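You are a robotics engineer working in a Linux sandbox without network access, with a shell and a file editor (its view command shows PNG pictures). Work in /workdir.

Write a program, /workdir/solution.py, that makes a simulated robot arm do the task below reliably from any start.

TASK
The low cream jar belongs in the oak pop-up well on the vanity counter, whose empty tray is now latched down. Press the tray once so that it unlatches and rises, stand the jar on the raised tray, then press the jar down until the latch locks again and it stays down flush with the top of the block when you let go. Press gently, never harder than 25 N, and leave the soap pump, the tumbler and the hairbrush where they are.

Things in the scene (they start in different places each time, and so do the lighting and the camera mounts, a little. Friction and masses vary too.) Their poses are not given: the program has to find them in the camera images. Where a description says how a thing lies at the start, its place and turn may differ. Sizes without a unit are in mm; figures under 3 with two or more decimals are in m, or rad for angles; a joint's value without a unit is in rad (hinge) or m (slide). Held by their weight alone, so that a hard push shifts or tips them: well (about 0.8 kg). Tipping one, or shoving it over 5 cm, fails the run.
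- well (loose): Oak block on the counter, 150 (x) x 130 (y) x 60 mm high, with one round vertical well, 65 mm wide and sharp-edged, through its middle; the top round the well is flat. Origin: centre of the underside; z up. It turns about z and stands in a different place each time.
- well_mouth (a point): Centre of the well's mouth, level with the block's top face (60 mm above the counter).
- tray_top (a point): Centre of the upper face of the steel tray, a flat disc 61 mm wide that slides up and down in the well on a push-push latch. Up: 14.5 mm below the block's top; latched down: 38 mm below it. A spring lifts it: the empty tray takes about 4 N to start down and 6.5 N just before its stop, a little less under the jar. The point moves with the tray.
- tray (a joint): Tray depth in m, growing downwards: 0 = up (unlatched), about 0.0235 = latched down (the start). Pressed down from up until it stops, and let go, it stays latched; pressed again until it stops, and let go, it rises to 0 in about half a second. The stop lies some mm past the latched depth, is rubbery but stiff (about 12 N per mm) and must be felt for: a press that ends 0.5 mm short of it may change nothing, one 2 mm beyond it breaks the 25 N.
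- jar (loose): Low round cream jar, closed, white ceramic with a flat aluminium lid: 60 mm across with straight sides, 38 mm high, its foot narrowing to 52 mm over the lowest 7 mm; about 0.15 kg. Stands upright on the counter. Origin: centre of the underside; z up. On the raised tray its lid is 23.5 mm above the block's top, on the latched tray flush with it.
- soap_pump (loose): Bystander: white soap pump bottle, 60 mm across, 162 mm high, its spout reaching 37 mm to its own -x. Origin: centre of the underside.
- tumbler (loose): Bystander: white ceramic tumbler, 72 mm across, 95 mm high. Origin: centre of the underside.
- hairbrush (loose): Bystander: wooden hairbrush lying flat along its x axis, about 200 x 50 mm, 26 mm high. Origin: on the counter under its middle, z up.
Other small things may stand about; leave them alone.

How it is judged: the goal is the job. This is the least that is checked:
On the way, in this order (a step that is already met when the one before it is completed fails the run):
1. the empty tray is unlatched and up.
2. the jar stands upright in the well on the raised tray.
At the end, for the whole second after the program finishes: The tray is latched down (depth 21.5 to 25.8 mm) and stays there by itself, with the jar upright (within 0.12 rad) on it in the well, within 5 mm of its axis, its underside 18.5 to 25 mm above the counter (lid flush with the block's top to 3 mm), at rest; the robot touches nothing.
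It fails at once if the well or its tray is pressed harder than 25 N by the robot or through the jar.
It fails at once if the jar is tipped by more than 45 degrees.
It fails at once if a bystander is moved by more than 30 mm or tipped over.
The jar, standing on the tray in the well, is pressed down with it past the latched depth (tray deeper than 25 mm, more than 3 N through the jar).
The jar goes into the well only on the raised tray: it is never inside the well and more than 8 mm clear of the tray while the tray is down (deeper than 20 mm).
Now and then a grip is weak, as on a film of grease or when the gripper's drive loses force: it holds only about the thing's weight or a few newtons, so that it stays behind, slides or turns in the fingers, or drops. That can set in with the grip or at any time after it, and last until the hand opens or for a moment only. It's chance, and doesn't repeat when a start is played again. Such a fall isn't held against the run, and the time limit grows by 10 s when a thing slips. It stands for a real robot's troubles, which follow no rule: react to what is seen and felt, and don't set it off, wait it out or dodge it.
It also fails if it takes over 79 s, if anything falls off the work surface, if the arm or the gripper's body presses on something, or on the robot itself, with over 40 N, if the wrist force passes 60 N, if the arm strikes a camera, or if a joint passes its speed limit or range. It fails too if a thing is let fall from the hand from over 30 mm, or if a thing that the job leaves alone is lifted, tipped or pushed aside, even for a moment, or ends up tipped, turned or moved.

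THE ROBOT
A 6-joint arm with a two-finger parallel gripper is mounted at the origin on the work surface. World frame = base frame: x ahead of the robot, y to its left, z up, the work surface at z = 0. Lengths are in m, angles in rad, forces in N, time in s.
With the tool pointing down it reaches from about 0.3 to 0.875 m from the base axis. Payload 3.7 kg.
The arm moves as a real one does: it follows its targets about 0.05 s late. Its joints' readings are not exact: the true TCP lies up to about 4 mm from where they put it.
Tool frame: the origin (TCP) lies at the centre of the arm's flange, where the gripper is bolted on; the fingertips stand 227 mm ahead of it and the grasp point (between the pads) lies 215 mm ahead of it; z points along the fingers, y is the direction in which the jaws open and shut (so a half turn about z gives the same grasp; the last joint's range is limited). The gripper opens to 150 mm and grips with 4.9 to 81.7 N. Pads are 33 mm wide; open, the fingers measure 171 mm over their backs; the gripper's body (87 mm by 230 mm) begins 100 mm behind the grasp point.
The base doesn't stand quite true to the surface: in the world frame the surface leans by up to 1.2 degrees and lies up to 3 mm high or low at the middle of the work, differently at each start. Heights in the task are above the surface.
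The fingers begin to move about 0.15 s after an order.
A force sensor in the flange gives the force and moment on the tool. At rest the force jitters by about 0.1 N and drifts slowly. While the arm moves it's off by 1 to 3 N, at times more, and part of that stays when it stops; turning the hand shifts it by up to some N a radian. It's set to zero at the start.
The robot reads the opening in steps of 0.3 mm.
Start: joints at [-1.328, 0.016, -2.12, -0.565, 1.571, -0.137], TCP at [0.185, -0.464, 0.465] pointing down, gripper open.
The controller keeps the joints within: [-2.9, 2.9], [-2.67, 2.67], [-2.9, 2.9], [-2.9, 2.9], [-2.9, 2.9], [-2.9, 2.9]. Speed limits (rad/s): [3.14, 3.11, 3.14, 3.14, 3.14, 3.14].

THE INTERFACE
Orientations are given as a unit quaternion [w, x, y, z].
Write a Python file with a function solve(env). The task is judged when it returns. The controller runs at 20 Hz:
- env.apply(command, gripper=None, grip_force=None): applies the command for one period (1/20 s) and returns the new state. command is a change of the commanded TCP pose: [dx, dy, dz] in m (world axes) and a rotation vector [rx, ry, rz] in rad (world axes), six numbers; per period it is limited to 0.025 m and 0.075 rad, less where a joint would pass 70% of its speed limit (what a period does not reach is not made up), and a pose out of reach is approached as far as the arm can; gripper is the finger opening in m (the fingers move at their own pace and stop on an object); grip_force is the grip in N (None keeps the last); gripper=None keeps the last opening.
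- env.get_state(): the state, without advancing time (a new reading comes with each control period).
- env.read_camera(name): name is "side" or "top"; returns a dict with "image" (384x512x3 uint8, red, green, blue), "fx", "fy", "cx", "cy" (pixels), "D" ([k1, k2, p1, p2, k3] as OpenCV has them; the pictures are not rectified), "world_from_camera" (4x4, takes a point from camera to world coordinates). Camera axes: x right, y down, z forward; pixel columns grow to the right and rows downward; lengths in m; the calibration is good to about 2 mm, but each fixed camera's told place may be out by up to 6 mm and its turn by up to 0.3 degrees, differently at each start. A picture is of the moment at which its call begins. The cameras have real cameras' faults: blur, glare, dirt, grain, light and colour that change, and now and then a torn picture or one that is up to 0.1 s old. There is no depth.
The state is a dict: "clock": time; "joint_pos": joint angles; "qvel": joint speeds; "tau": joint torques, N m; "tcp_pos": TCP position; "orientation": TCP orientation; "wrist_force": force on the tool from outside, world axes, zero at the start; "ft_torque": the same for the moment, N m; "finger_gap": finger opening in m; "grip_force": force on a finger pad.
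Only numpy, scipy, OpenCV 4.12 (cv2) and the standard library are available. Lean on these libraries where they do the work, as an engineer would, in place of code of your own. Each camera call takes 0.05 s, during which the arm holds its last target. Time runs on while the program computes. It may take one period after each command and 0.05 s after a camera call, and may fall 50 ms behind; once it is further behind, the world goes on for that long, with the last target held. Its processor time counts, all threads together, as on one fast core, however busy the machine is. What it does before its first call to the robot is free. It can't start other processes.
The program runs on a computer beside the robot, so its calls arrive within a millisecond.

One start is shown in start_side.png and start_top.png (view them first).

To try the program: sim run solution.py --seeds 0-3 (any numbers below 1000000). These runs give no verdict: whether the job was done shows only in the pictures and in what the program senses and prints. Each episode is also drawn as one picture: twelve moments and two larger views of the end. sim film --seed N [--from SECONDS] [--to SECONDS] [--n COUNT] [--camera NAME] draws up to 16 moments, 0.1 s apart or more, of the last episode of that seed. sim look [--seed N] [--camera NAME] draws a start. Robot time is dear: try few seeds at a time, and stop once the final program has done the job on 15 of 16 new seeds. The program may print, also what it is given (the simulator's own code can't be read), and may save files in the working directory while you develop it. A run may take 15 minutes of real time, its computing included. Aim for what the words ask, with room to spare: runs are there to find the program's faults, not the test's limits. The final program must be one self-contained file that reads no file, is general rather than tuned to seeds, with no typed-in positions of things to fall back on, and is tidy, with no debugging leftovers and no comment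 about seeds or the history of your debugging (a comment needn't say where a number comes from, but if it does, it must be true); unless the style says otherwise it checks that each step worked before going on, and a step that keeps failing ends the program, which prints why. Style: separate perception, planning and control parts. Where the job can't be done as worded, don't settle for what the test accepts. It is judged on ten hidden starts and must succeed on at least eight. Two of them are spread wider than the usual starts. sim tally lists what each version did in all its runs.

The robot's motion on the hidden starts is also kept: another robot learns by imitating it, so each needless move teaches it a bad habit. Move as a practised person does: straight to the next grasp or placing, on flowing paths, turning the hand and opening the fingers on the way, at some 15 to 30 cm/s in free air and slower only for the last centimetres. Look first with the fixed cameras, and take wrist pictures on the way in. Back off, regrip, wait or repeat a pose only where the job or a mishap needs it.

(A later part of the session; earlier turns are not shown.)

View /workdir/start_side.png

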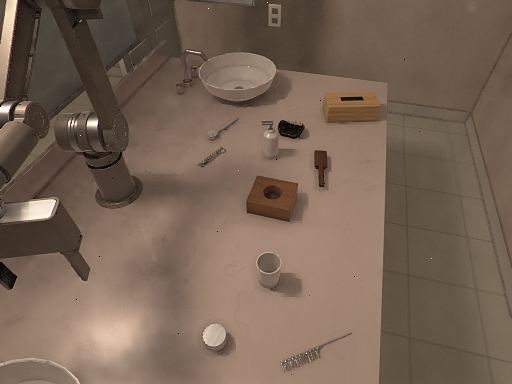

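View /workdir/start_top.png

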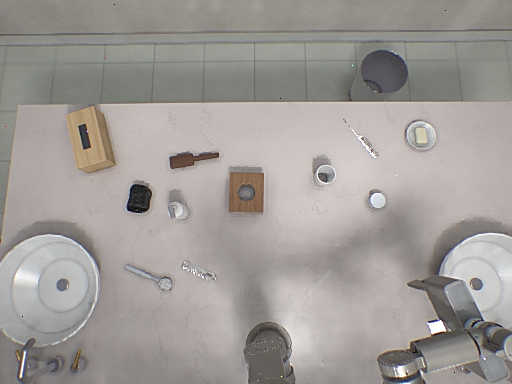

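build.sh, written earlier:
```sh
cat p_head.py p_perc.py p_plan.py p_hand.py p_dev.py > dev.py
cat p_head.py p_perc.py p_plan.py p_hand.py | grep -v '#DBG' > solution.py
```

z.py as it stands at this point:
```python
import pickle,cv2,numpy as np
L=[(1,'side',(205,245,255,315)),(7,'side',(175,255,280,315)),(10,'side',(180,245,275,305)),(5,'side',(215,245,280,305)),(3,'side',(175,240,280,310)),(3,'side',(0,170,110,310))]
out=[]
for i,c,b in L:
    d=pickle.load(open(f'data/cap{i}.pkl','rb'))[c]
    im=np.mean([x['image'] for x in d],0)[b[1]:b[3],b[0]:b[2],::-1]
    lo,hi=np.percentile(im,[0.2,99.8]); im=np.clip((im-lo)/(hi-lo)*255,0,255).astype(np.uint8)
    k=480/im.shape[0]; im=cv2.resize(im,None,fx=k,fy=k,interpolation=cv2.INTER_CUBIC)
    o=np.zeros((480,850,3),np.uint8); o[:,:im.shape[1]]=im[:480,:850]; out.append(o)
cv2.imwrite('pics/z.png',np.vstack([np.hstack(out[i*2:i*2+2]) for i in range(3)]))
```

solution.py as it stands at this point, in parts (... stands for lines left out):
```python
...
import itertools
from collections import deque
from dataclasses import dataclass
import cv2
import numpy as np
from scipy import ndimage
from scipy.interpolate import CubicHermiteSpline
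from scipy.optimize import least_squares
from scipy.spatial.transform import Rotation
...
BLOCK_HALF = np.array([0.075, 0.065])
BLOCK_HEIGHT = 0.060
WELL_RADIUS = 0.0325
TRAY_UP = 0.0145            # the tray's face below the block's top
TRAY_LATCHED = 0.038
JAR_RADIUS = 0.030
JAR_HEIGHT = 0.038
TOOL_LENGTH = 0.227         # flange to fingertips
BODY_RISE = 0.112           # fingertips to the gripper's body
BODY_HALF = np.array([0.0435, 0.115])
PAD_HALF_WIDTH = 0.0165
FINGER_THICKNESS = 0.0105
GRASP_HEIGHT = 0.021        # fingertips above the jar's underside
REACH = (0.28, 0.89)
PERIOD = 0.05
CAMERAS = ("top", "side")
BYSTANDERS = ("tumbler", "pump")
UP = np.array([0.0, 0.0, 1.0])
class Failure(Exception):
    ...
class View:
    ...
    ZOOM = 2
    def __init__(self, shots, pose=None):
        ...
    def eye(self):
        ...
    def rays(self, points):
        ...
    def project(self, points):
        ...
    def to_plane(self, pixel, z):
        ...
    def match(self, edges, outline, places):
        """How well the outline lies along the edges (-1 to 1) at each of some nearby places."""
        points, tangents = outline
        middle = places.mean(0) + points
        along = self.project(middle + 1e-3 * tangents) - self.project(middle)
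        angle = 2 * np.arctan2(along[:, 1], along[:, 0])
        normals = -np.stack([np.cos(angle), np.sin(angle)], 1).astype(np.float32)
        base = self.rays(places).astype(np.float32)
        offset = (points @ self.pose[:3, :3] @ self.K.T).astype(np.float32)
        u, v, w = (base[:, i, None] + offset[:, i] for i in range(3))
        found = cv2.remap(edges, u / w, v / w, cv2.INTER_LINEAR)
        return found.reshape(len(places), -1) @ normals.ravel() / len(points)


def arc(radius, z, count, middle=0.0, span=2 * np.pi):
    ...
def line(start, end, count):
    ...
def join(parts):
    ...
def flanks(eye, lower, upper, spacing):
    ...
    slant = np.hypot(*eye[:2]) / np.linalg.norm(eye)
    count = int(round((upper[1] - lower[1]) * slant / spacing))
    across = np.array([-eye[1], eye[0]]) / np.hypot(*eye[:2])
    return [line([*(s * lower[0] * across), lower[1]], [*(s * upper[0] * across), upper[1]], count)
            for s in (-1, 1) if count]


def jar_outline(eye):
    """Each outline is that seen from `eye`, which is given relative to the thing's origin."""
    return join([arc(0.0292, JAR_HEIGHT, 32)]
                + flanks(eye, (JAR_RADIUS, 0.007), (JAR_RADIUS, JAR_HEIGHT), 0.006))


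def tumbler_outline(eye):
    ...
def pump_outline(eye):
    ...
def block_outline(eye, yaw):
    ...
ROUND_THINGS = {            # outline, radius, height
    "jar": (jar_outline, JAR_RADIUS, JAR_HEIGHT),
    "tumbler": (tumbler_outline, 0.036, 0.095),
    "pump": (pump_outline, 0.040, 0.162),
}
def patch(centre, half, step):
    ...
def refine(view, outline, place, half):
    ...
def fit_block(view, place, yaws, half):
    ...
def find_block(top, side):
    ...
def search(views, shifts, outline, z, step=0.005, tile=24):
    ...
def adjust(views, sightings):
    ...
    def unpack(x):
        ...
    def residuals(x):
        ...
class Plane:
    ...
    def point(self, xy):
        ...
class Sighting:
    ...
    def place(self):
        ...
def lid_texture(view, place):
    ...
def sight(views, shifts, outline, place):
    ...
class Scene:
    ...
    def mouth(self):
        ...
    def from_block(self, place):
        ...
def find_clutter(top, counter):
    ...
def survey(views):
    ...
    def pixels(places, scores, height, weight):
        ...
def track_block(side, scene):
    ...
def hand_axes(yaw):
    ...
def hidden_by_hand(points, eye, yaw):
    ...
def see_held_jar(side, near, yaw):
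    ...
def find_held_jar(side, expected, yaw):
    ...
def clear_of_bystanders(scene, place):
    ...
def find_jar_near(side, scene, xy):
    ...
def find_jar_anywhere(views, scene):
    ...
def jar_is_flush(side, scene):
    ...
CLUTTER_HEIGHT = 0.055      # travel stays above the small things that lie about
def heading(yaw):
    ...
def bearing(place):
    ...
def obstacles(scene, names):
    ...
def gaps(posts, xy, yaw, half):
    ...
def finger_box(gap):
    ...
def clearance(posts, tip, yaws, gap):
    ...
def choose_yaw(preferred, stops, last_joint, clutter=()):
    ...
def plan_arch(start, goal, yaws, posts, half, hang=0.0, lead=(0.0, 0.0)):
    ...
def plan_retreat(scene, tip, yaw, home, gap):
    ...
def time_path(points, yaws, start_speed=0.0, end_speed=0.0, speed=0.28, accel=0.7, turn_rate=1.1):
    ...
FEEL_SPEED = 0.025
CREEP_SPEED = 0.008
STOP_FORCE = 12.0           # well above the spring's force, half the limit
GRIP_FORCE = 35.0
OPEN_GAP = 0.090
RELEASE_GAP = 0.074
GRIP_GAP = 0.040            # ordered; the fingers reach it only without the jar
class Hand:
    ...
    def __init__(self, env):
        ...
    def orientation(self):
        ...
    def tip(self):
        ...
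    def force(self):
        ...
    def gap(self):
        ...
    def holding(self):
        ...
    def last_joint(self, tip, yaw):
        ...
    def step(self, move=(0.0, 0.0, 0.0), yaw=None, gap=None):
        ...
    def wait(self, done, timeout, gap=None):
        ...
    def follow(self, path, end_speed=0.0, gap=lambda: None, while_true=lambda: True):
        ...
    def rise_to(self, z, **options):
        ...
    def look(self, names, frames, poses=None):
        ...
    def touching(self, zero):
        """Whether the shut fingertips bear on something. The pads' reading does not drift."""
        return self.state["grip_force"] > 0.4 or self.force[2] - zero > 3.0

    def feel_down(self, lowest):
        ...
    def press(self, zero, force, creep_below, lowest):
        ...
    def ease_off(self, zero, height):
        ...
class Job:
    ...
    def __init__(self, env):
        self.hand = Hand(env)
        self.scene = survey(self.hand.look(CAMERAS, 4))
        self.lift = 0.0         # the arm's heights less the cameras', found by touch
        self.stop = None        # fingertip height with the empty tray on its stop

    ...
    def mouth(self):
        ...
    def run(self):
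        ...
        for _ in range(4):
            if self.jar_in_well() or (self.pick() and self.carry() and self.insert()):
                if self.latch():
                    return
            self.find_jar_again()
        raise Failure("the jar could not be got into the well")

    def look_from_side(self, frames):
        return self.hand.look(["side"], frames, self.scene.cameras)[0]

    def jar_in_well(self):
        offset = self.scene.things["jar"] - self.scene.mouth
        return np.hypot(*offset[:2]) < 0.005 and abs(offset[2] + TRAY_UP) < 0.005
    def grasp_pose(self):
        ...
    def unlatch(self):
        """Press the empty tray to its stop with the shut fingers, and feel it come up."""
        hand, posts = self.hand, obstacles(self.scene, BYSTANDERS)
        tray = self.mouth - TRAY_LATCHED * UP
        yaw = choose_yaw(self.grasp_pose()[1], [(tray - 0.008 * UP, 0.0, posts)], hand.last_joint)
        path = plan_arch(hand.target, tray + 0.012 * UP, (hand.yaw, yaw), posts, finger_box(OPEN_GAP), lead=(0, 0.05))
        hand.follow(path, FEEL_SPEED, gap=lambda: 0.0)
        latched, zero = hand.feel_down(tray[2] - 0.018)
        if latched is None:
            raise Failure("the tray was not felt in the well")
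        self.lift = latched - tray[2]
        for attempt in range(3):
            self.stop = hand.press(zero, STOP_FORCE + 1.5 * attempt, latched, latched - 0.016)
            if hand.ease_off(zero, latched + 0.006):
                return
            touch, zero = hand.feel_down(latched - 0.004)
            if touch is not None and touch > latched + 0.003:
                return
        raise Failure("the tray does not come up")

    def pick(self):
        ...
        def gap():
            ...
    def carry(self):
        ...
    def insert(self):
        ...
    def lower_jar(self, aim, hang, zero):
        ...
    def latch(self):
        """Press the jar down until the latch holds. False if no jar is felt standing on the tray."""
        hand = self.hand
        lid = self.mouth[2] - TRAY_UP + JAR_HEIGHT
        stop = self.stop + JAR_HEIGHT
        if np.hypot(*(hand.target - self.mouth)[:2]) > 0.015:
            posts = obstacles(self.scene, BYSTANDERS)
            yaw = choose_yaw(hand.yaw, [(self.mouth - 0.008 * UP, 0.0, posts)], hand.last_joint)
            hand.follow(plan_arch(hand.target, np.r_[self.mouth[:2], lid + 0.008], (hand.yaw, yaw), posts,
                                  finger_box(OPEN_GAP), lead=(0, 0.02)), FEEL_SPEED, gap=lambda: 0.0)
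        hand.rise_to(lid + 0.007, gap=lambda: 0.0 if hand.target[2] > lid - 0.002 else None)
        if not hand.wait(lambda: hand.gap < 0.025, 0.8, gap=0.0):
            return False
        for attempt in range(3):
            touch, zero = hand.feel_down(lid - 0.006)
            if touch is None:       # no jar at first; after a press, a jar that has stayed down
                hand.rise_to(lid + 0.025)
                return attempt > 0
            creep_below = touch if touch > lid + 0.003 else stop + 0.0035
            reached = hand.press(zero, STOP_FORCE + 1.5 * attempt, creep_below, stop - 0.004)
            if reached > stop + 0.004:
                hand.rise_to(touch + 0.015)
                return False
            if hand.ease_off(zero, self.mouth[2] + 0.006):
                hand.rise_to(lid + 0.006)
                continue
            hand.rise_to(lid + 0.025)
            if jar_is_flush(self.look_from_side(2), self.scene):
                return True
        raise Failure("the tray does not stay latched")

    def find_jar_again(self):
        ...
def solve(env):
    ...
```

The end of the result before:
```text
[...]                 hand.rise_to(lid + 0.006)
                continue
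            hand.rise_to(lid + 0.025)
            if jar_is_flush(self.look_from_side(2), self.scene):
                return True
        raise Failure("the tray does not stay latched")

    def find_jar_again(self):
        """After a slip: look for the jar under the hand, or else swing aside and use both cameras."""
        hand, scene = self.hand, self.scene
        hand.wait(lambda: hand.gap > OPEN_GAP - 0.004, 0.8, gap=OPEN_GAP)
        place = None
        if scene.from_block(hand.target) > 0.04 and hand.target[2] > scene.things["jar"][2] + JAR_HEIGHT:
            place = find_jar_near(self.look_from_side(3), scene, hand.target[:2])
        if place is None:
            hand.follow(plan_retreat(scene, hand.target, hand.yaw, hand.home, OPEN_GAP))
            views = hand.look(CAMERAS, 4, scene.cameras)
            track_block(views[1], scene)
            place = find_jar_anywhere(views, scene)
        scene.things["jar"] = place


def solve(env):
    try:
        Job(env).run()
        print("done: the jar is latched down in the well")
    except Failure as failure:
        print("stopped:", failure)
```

```bash
cd /workdir; python3 - <<'E'
def sub(s,a,b):
    assert a in s,a
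    return s.replace(a,b)
s=open('p_hand.py').read()
s=sub(s,"self.force[2] - zero > 3.0","self.force[2] - zero > 4.5")
s=sub(s,"tray + 0.012 * UP","tray + 0.014 * UP")
s=sub(s,"self.mouth)[:2]) > 0.015:","self.mouth)[:2]) > 0.04:      # after a search for the jar")
s=sub(s,"self.scene = survey(self.hand.look(CAMERAS, 4))","self.scene = self.first_look()")
s=sub(s,"    def look_from_side(",'''    def first_look(self):
        for tries_left in (2, 1, 0):
            try:
                return survey(self.hand.look(CAMERAS, 4))
            except Failure:
                if not tries_left:
                    raise

    def look_from_side(''')
open('p_hand.py','w').write(s)
s=open('p_perc.py').read()
s=sub(s,"along the edges (-1 to 1) at each of some nearby places.","along the edges (about 1 if well) at each of some nearby places.")
s=sub(s,'''    """Each outline is that seen from `eye`, which is given relative to the thing's origin."""\n''',"")
s=sub(s,"def jar_outline(","""# An outline is (points, tangents) as seen from `eye`, all relative to the thing's origin.

def jar_outline(""")
open('p_perc.py','w').write(s)
E
sh build.sh; sed -n 338,585p solution.py; grep -c DBG solution.py; sim run solution.py --seeds 100-107 | grep -v -e printed
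```

```text
    options = []
    for outline, _, _ in ROUND_THINGS.values():
        places = [p for _, p in search(views, shifts, outline, 0.0) if np.linalg.norm(p - block) > 0.09]
        options.append([sight(views, shifts, outline, p) for p in places[:6]])
    apart = [choice for choice in itertools.product(*options)
             if all(np.linalg.norm(a.place - b.place) > 0.058 for a, b in itertools.combinations(choice, 2))]
    if not apart:
        raise Failure("the jar, the tumbler and the pump cannot be told apart")
    found = dict(zip(ROUND_THINGS, max(apart, key=lambda choice: sum(s.quality for s in choice))))
    if found["jar"].quality < 0.45:
        raise Failure("the jar is not to be seen")

    def pixels(places, scores, height, weight):
        return height, [(k, view.project(place + height * UP), weight * np.clip(score - 0.3, 0.05, 0.7) / 0.7)
                        for k, (view, place, score) in enumerate(zip(views, places, scores))]

    sightings = {"block": pixels([f[0] for f in fits], [f[2] for f in fits], BLOCK_HEIGHT, 3.0),
                 "jar": pixels(found["jar"].places, found["jar"].scores, JAR_HEIGHT, 2.5),
                 "tumbler": pixels(found["tumbler"].places, found["tumbler"].scores, 0.08, 1.2),
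                 "pump": pixels(found["pump"].places, found["pump"].scores, 0.07, 0.5)}
    places, counter = adjust(views, sightings)
    return Scene(counter, places.pop("block"), max(fits, key=lambda f: f[2])[1], places,
                 find_clutter(views[0], counter), {name: view.pose for name, view in zip(CAMERAS, views)})


def track_block(side, scene):
    """Update the block's place from the side view, in case it was nudged."""
    place, yaw, score = fit_block(side, scene.block, np.array([scene.block_yaw]), 0.0)
    if score > 0.6:
        scene.block, scene.block_yaw = place, yaw


def hand_axes(yaw):
    """Columns: along the jaws' travel, across it, up."""
    return Rotation.from_rotvec(yaw * UP).as_matrix()


def hidden_by_hand(points, eye, yaw):
    """Which points of the held jar, given relative to its origin, lie behind a finger or the body."""
    towards = eye / np.linalg.norm(eye)
    samples = (points[:, None] + np.arange(0.002, 0.2, 0.004)[:, None] * towards) @ hand_axes(yaw)
    along, across, z = np.abs(samples[..., 0]), np.abs(samples[..., 1]), samples[..., 2] - GRASP_HEIGHT
    finger = (z > 0) & (across < PAD_HALF_WIDTH) & (along > JAR_RADIUS) & (along < JAR_RADIUS + FINGER_THICKNESS)
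    body = (z > BODY_RISE) & (across < BODY_HALF[0]) & (along < BODY_HALF[1])
    return (finger | body).any(1)


def see_held_jar(side, near, yaw):
    """The place of the jar between the fingers, taking its height as given, or None if unseen."""
    points, tangents = jar_outline(side.eye - near)
    shown = ~hidden_by_hand(points, side.eye - near, yaw)
    if shown.sum() < 18:
        return None
    seen, score = refine(side, (points[shown], tangents[shown]), near, 0.022)
    return seen if score > 0.6 else None


def find_held_jar(side, expected, yaw):
    """Where the jar in the hand is, given the side view and where it should be.

    One view leaves the depth open, so the error is shared out by what is likely: closing the
    jaws moves the jar along them, and a large error means that it has slid down.
    """
    seen = see_held_jar(side, expected, yaw)
    if seen is None:
        return expected
    axes = hand_axes(yaw)
    ray = seen + JAR_HEIGHT * UP - side.eye
    effect = np.c_[np.eye(2), -ray[:2] / ray[2]] @ axes
    error = (seen - expected)[:2]
    for spread in ([0.0035, 0.0018, 0.002], [0.0035, 0.0025, 0.010]):
        prior = np.diag(np.square(spread))
        weighted = np.linalg.solve(effect @ prior @ effect.T + 0.0007 ** 2 * np.eye(2), error)
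        if error @ weighted < 7:
            break
    return expected + axes @ prior @ effect.T @ weighted


def clear_of_bystanders(scene, place):
    return all(np.linalg.norm((place - scene.things[n])[:2]) > 0.058 for n in BYSTANDERS)


def find_jar_near(side, scene, xy):
    """The jar's place on the counter near a point, from the side view alone, or None."""
    centre = scene.counter.point(xy)
    place, score = refine(side, jar_outline(side.eye - centre), centre, 0.06)
    rims = [side.to_plane(side.project(scene.things[n] + 0.097 * UP), place[2] + JAR_HEIGHT) for n in BYSTANDERS]
    is_rim = any(np.linalg.norm((place - rim)[:2]) < 0.02 for rim in rims)     # they look like a lid
    return place if score > 0.7 and not is_rim and clear_of_bystanders(scene, place) else None


def find_jar_anywhere(views, scene):
    """The place of the upright jar on the counter, on the block or in the well."""
    shifts = [np.zeros(3)] * len(views)
    found = []
    for level in (0.0, BLOCK_HEIGHT - TRAY_UP, BLOCK_HEIGHT):
        for _, place in search(views, shifts, jar_outline, scene.block[2] + level):
            sighting = sight(views, shifts, jar_outline, place)
            lids = [view.project(p + JAR_HEIGHT * UP) for view, p in zip(views, sighting.places)]
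            cameras = [view.K @ np.linalg.inv(view.pose)[:3] for view in views]
            lid = cv2.triangulatePoints(*cameras, *lids)[:, 0]
            place = lid[:3] / lid[3] - JAR_HEIGHT * UP
            height = place[2] - scene.counter.point(place)[2]
            if scene.from_block(place) < 0.005:
                fits = BLOCK_HEIGHT - TRAY_UP - 0.007 < height < BLOCK_HEIGHT + 0.008
            else:
                fits = abs(height) < 0.010
            if fits and clear_of_bystanders(scene, place):
                found.append((sighting.quality, place))
    quality, place = max(found, key=lambda f: f[0], default=(0.0, None))
    if quality < 0.55:
        raise Failure("the jar was lost and is not to be seen standing upright")
    return place


def jar_is_flush(side, scene):
    """False if the side view shows the lid standing proud of the block."""
    flush, raised = (refine(side, jar_outline(side.eye - place), place, 0.004)[1]
                     for place in (scene.mouth - depth * UP for depth in (TRAY_LATCHED, TRAY_UP)))
    return raised < max(flush, 0.7)


# ======================================================================== planning
# A hand's yaw is the direction in which its jaws open.

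CLUTTER_HEIGHT = 0.055      # travel stays above the small things that lie about


def heading(yaw):
    return np.stack([np.cos(yaw), np.sin(yaw), np.zeros_like(yaw)], -1)


def bearing(place):
    return np.arctan2(place[1], place[0])


def obstacles(scene, names):
    """Rows of (x, y, radius, top): the named round things, and the block as a ring of posts."""
    rows = [[*scene.things[n][:2], ROUND_THINGS[n][1], scene.things[n][2] + ROUND_THINGS[n][2]]
            for n in names if n != "block"]
    if "block" in names:
        rim = block_outline(UP, scene.block_yaw)[0] + scene.block
        rows += [[x, y, 0.004, z] for x, y, z in rim]
    return np.array(rows)


def gaps(posts, xy, yaw, half):
    """Level distances [pose, post] between posts and a box (across, along the jaws) on the hand."""
    offset = posts[None, :, :2] - xy[:, None, :2]
    local = np.stack([(offset * heading(yaw + a)[:, None, :2]).sum(-1) for a in (np.pi / 2, 0.0)], -1)
    return np.linalg.norm(np.maximum(np.abs(local) - half, 0), axis=-1) - posts[:, 2]


def finger_box(gap):
    return np.array([PAD_HALF_WIDTH, gap / 2 + FINGER_THICKNESS])


def clearance(posts, tip, yaws, gap):
    """The room between the hand and the posts at each yaw."""
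    xy = np.tile(tip, (len(yaws), 1))
    room = [np.maximum(gaps(posts, xy, yaws, half), tip[2] + rise - posts[:, 3]).min(1)
            for half, rise in ((finger_box(gap), 0.0), (BODY_HALF, BODY_RISE))]
    return np.minimum(*room)


def choose_yaw(preferred, stops, last_joint, clutter=()):
    """The yaw nearest the preferred one that leaves room at every (tip, gap, posts) stop."""
    yaws = preferred + np.radians(np.arange(-180, 181, 3.0))
    cost = 0.006 * np.abs(yaws - preferred)
    room = np.full(len(yaws), np.inf)
    for tip, gap, posts in stops:
        room = np.minimum(room, clearance(posts, tip, yaws, gap))
        cost += np.abs(last_joint(tip, yaws)) > 2.7
    tip, gap, _ = stops[0]
    if len(clutter):
        posts = np.c_[clutter[:, :2], np.zeros(len(clutter))]
        near = gaps(posts, np.tile(tip, (len(yaws), 1)), yaws, finger_box(gap)) < 0.012
        cost += 0.002 * np.minimum(near.sum(1), 5)
    best = np.argmin(cost - np.minimum(room, 0.035))
    if room[best] < 0.004:
        raise Failure("the hand has no room between the bystanders")
    return yaws[best]


def plan_arch(start, goal, yaws, posts, half, hang=0.0, lead=(0.0, 0.0)):
    """The shortest smooth arch from start to goal that clears the posts: (points, yaws).

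    `half` is the box round the fingers and their load, which hangs `hang` below the tips.
    `lead` gives the least lengths of the upright pieces at the two ends.
    """
    t = np.linspace(0, 1, 41)[:, None]
    weights = np.hstack([(1 - t) ** 2, 2 * t * (1 - t), t ** 2])
    share = np.r_[weights @ [0, 0, 0.5], (weights @ [0.5, 1, 1])[1:]]
    xy = start[:2] + share[:, None] * (goal - start)[:2]
    yaw = yaws[0] + (yaws[1] - yaws[0]) * share ** 2 * (3 - 2 * share)
    from_ends = np.minimum(share, 1 - share) * np.linalg.norm((goal - start)[:2])
    floor = np.where(from_ends > 0.025, CLUTTER_HEIGHT + hang, -np.inf)
    for box, drop in ((half, hang), (BODY_HALF, -BODY_RISE)):
        distance = gaps(posts, xy, yaw, box)
        margin = np.minimum(0.02, 0.7 * distance[[0, -1]].min(0))
        margin[margin <= 0] = 0.008
        floor = np.maximum(floor, np.where(distance < margin, posts[:, 3] + drop + 0.018, -np.inf).max(1))
    floor[from_ends < 0.003] = -np.inf
    best = None
    for rise, fall, crown in itertools.product(*[np.arange(0, 0.2, 0.025)] * 2, (0.016, 0.03, 0.05, 0.07)):
        low = np.array([start[2] + lead[0] + rise, goal[2] + lead[1] + fall])
        high = np.maximum(low + [crown if lead[0] else 0, crown], low.min() + crown)
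        z = np.r_[weights @ [low[0], high[0], high.mean()], (weights @ [high.mean(), high[1], low[1]])[1:]]
        if (z >= floor).all():
            points = np.vstack([start, np.c_[xy, z], goal])
            length = np.linalg.norm(np.diff(points, axis=0), axis=1).sum() - 0.3 * crown
            if best is None or length < best[0]:
                best = length, points
    if best is None:
        raise Failure("there is no free path for the hand")
    return best[1], np.r_[yaw[0], yaw, yaw[-1]]


def plan_retreat(scene, tip, yaw, home, gap):
    """A swing towards the starting pose, far enough to give both cameras a free view."""
    swing = max(bearing(tip) - 0.8, bearing(home)) - bearing(home)
    goal = Rotation.from_rotvec(swing * UP).apply(home)
    return plan_arch(tip, goal, (yaw, yaw), obstacles(scene, BYSTANDERS + ("block",)), finger_box(gap),
                     lead=(max(scene.mouth[2] + JAR_HEIGHT + 0.01 - tip[2], 0.005), 0.0))


def time_path(points, yaws, start_speed=0.0, end_speed=0.0, speed=0.28, accel=0.7, turn_rate=1.1):
    """Sample a path once a period, within limits on speed, acceleration and turning."""
    poses = np.c_[points, yaws]
    length = np.r_[0, np.cumsum(np.linalg.norm(np.diff(poses, axis=0) * [1, 1, 1, 0.02], axis=1))]
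    s = np.linspace(0, length[-1], max(int(length[-1] / 0.002), 8))
    ds = s[1]
    poses = np.stack([np.interp(s, length, column) for column in poses.T], 1)
    slope = ndimage.gaussian_filter1d(np.gradient(poses, ds, axis=0), 2, axis=0)
    bend = np.linalg.norm(np.gradient(slope[:, :3], ds, axis=0), axis=1)
    v = np.minimum(speed, np.minimum(np.sqrt(1.5 * accel / (bend + 1e-6)), turn_rate / (np.abs(slope[:, 3]) + 1e-6)))
    v = np.minimum(v, 0.03 + 4.0 * (s[-1] - s))     # the last centimetres are slower
    v[0], v[-1] = start_speed, end_speed
    for i in range(1, len(v)):
        v[i] = min(v[i], np.sqrt(v[i - 1] ** 2 + 2 * accel * ds))
    for i in range(len(v) - 2, -1, -1):
        v[i] = min(v[i], np.sqrt(v[i + 1] ** 2 + 2 * accel * ds))
    time = np.r_[0, np.cumsum(2 * ds / (v[1:] + v[:-1]))]
    ticks = np.linspace(0, time[-1], int(np.ceil(time[-1] / PERIOD)) + 1)[1:]
    return CubicHermiteSpline(time, poses, np.gradient(poses, ds, axis=0) * v[:, None])(ticks)


# ======================================================================== control
0
seed 100: ran (18.17 s, 0.62 s of it while the program computed)
  peaks (forces smoothed over 0.04 s; joint_speed as a share of its limit): {'wrist_N': 14.88, 'joint_speed': 0.23}
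    done: the jar is latched down in the well
seed 101: ran (17.07 s, 0.62 s of it while the program computed)
  peaks (forces smoothed over 0.04 s; joint_speed as a share of its limit): {'wrist_N': 14.74, 'joint_speed': 0.25}
    done: the jar is latched down in the well
seed 102: ran (19.37 s, 0.68 s of it while the program computed)
  peaks (forces smoothed over 0.04 s; joint_speed as a share of its limit): {'wrist_N': 14.14, 'joint_speed': 0.23}
    done: the jar is latched down in the well
seed 103: ran (17.28 s, 0.73 s of it while the program computed)
  peaks (forces smoothed over 0.04 s; joint_speed as a share of its limit): {'wrist_N': 15.2, 'joint_speed': 0.27}
    done: the jar is latched down in the well
seed 104: ran (19.12 s, 0.62 s of it while the program computed)
  peaks (forces smoothed over 0.04 s; joint_speed as a share of its limit): {'wrist_N': 14.02, 'joint_speed': 0.23}
    done: the jar is latched down in the well
seed 105: ran (18.71 s, 0.61 s of it while the program computed)
  peaks (forces smoothed over 0.04 s; joint_speed as a share of its limit): {'wrist_N': 13.93, 'joint_speed': 0.23}
    done: the jar is latched down in the well
seed 106: ran (17.12 s, 0.47 s of it while the program computed)
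  peaks (forces smoothed over 0.04 s; joint_speed as a share of its limit): {'wrist_N': 14.01, 'joint_speed': 0.29}
    done: the jar is latched down in the well
seed 107: ran (16.98 s, 0.53 s of it while the program computed)
  peaks (forces smoothed over 0.04 s; joint_speed as a share of its limit): {'wrist_N': 13.98, 'joint_speed': 0.2}
    done: the jar is latched down in the well
seed 100 drawn, picture: /workdir/pics/film_51_100.png
seed 101 drawn, picture: /workdir/pics/film_51_101.png
seed 102 drawn, picture: /workdir/pics/film_51_102.png
seed 103 drawn, picture: /workdir/pics/film_51_103.png
seed 104 drawn, picture: /workdir/pics/film_51_104.png
seed 105 drawn, picture: /workdir/pics/film_51_105.png
seed 106 drawn, picture: /workdir/pics/film_51_106.png
seed 107 drawn, picture: /workdir/pics/film_51_107.png
8 run
```

```bash
cd /workdir; sim run solution.py --seeds 108-115 | grep -v -e printed -e drawn; sim tally | tail -4; python3 - <<'E'
import cv2,glob,numpy as np
T=[]
for s in range(100,116):
    im=cv2.imread(glob.glob(f'pics/film_*_{s}.png')[0])[675:,600:][60:420,150:500]
    im=cv2.resize(im,None,fx=1.35,fy=1.35,interpolation=cv2.INTER_CUBIC); cv2.putText(im,str(s),(5,25),0,.8,(0,255,0),2); T.append(im)
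cv2.imwrite('pics/z.png',np.vstack([np.hstack(T[i:i+4]) for i in range(0,16,4)]))
E
```

View /workdir/pics/z.png

```text
seed 108: ran (17.37 s, 0.47 s of it while the program computed)
  peaks (forces smoothed over 0.04 s; joint_speed as a share of its limit): {'wrist_N': 13.6, 'joint_speed': 0.19}
    done: the jar is latched down in the well
seed 109: ran (18.14 s, 0.49 s of it while the program computed)
  peaks (forces smoothed over 0.04 s; joint_speed as a share of its limit): {'wrist_N': 14.77, 'joint_speed': 0.2}
    done: the jar is latched down in the well
seed 110: ran (17.94 s, 0.54 s of it while the program computed)
  peaks (forces smoothed over 0.04 s; joint_speed as a share of its limit): {'wrist_N': 14.95, 'joint_speed': 0.53}
    done: the jar is latched down in the well
seed 111: ran (18.69 s, 0.64 s of it while the program computed)
  peaks (forces smoothed over 0.04 s; joint_speed as a share of its limit): {'wrist_N': 14.85, 'joint_speed': 0.23}
    done: the jar is latched down in the well
seed 112: ran (18.65 s, 0.6 s of it while the program computed)
  peaks (forces smoothed over 0.04 s; joint_speed as a share of its limit): {'wrist_N': 15.87, 'joint_speed': 0.3}
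    done: the jar is latched down in the well
seed 113: ran (16.55 s, 0.55 s of it while the program computed)
  peaks (forces smoothed over 0.04 s; joint_speed as a share of its limit): {'wrist_N': 15.67, 'joint_speed': 0.22}
    done: the jar is latched down in the well
seed 114: ran (18.77 s, 0.47 s of it while the program computed)
  peaks (forces smoothed over 0.04 s; joint_speed as a share of its limit): {'wrist_N': 13.7, 'joint_speed': 0.19}
    done: the jar is latched down in the well
seed 115: ran (17.64 s, 0.64 s of it while the program computed)
  peaks (forces smoothed over 0.04 s; joint_speed as a share of its limit): {'wrist_N': 15.94, 'joint_speed': 0.36}
    done: the jar is latched down in the well
8 run
version 13, inj_dev.py: 1 runs, on seeds 10; peak wrist force 15 N, highest fall 0 mm, largest shift of a thing to be left alone 0 mm
version 14, dev.py: 8 runs, on seeds 30-37; peak wrist force 16 N, highest fall 0 mm, largest shift of a thing to be left alone 0 mm
version 15, inj_dev.py: 1 runs, on seeds 40; peak wrist force 16 N, highest fall 0 mm, largest shift of a thing to be left alone 0 mm
version 16, solution.py as it stands: 16 runs, on seeds 100-115; peak wrist force 16 N, highest fall 0 mm, largest shift of a thing to be left alone 0 mm
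```

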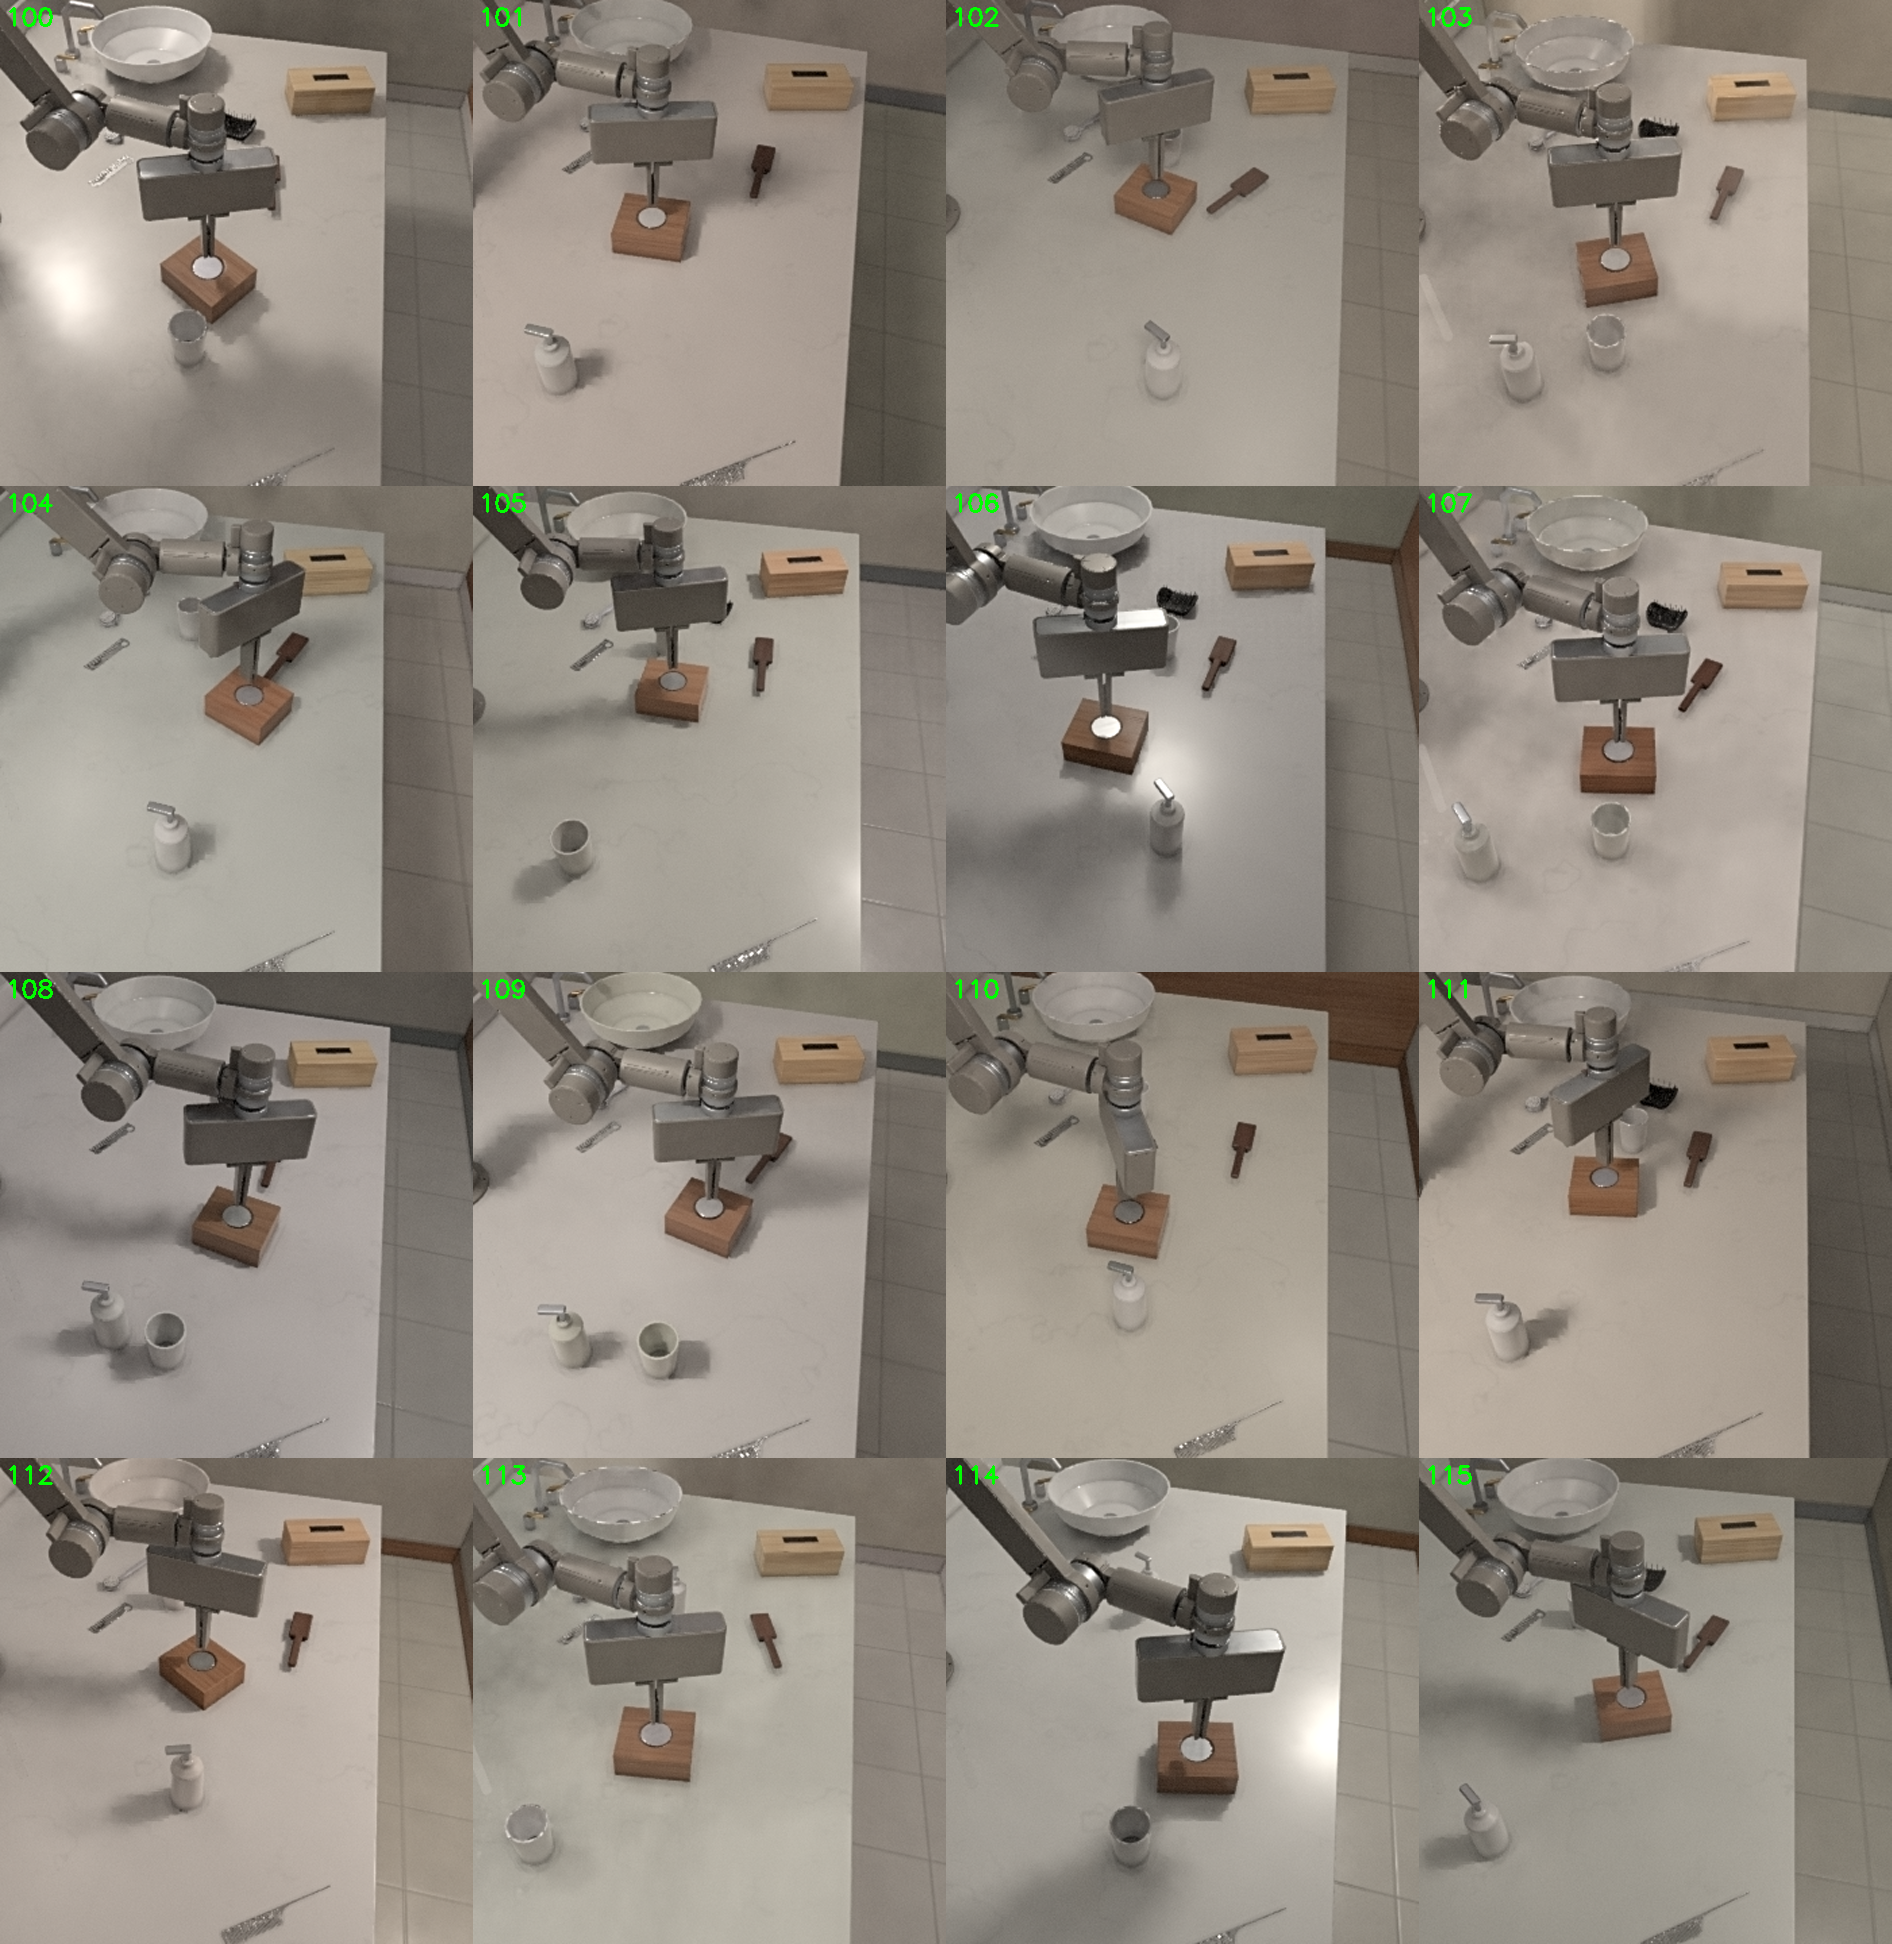

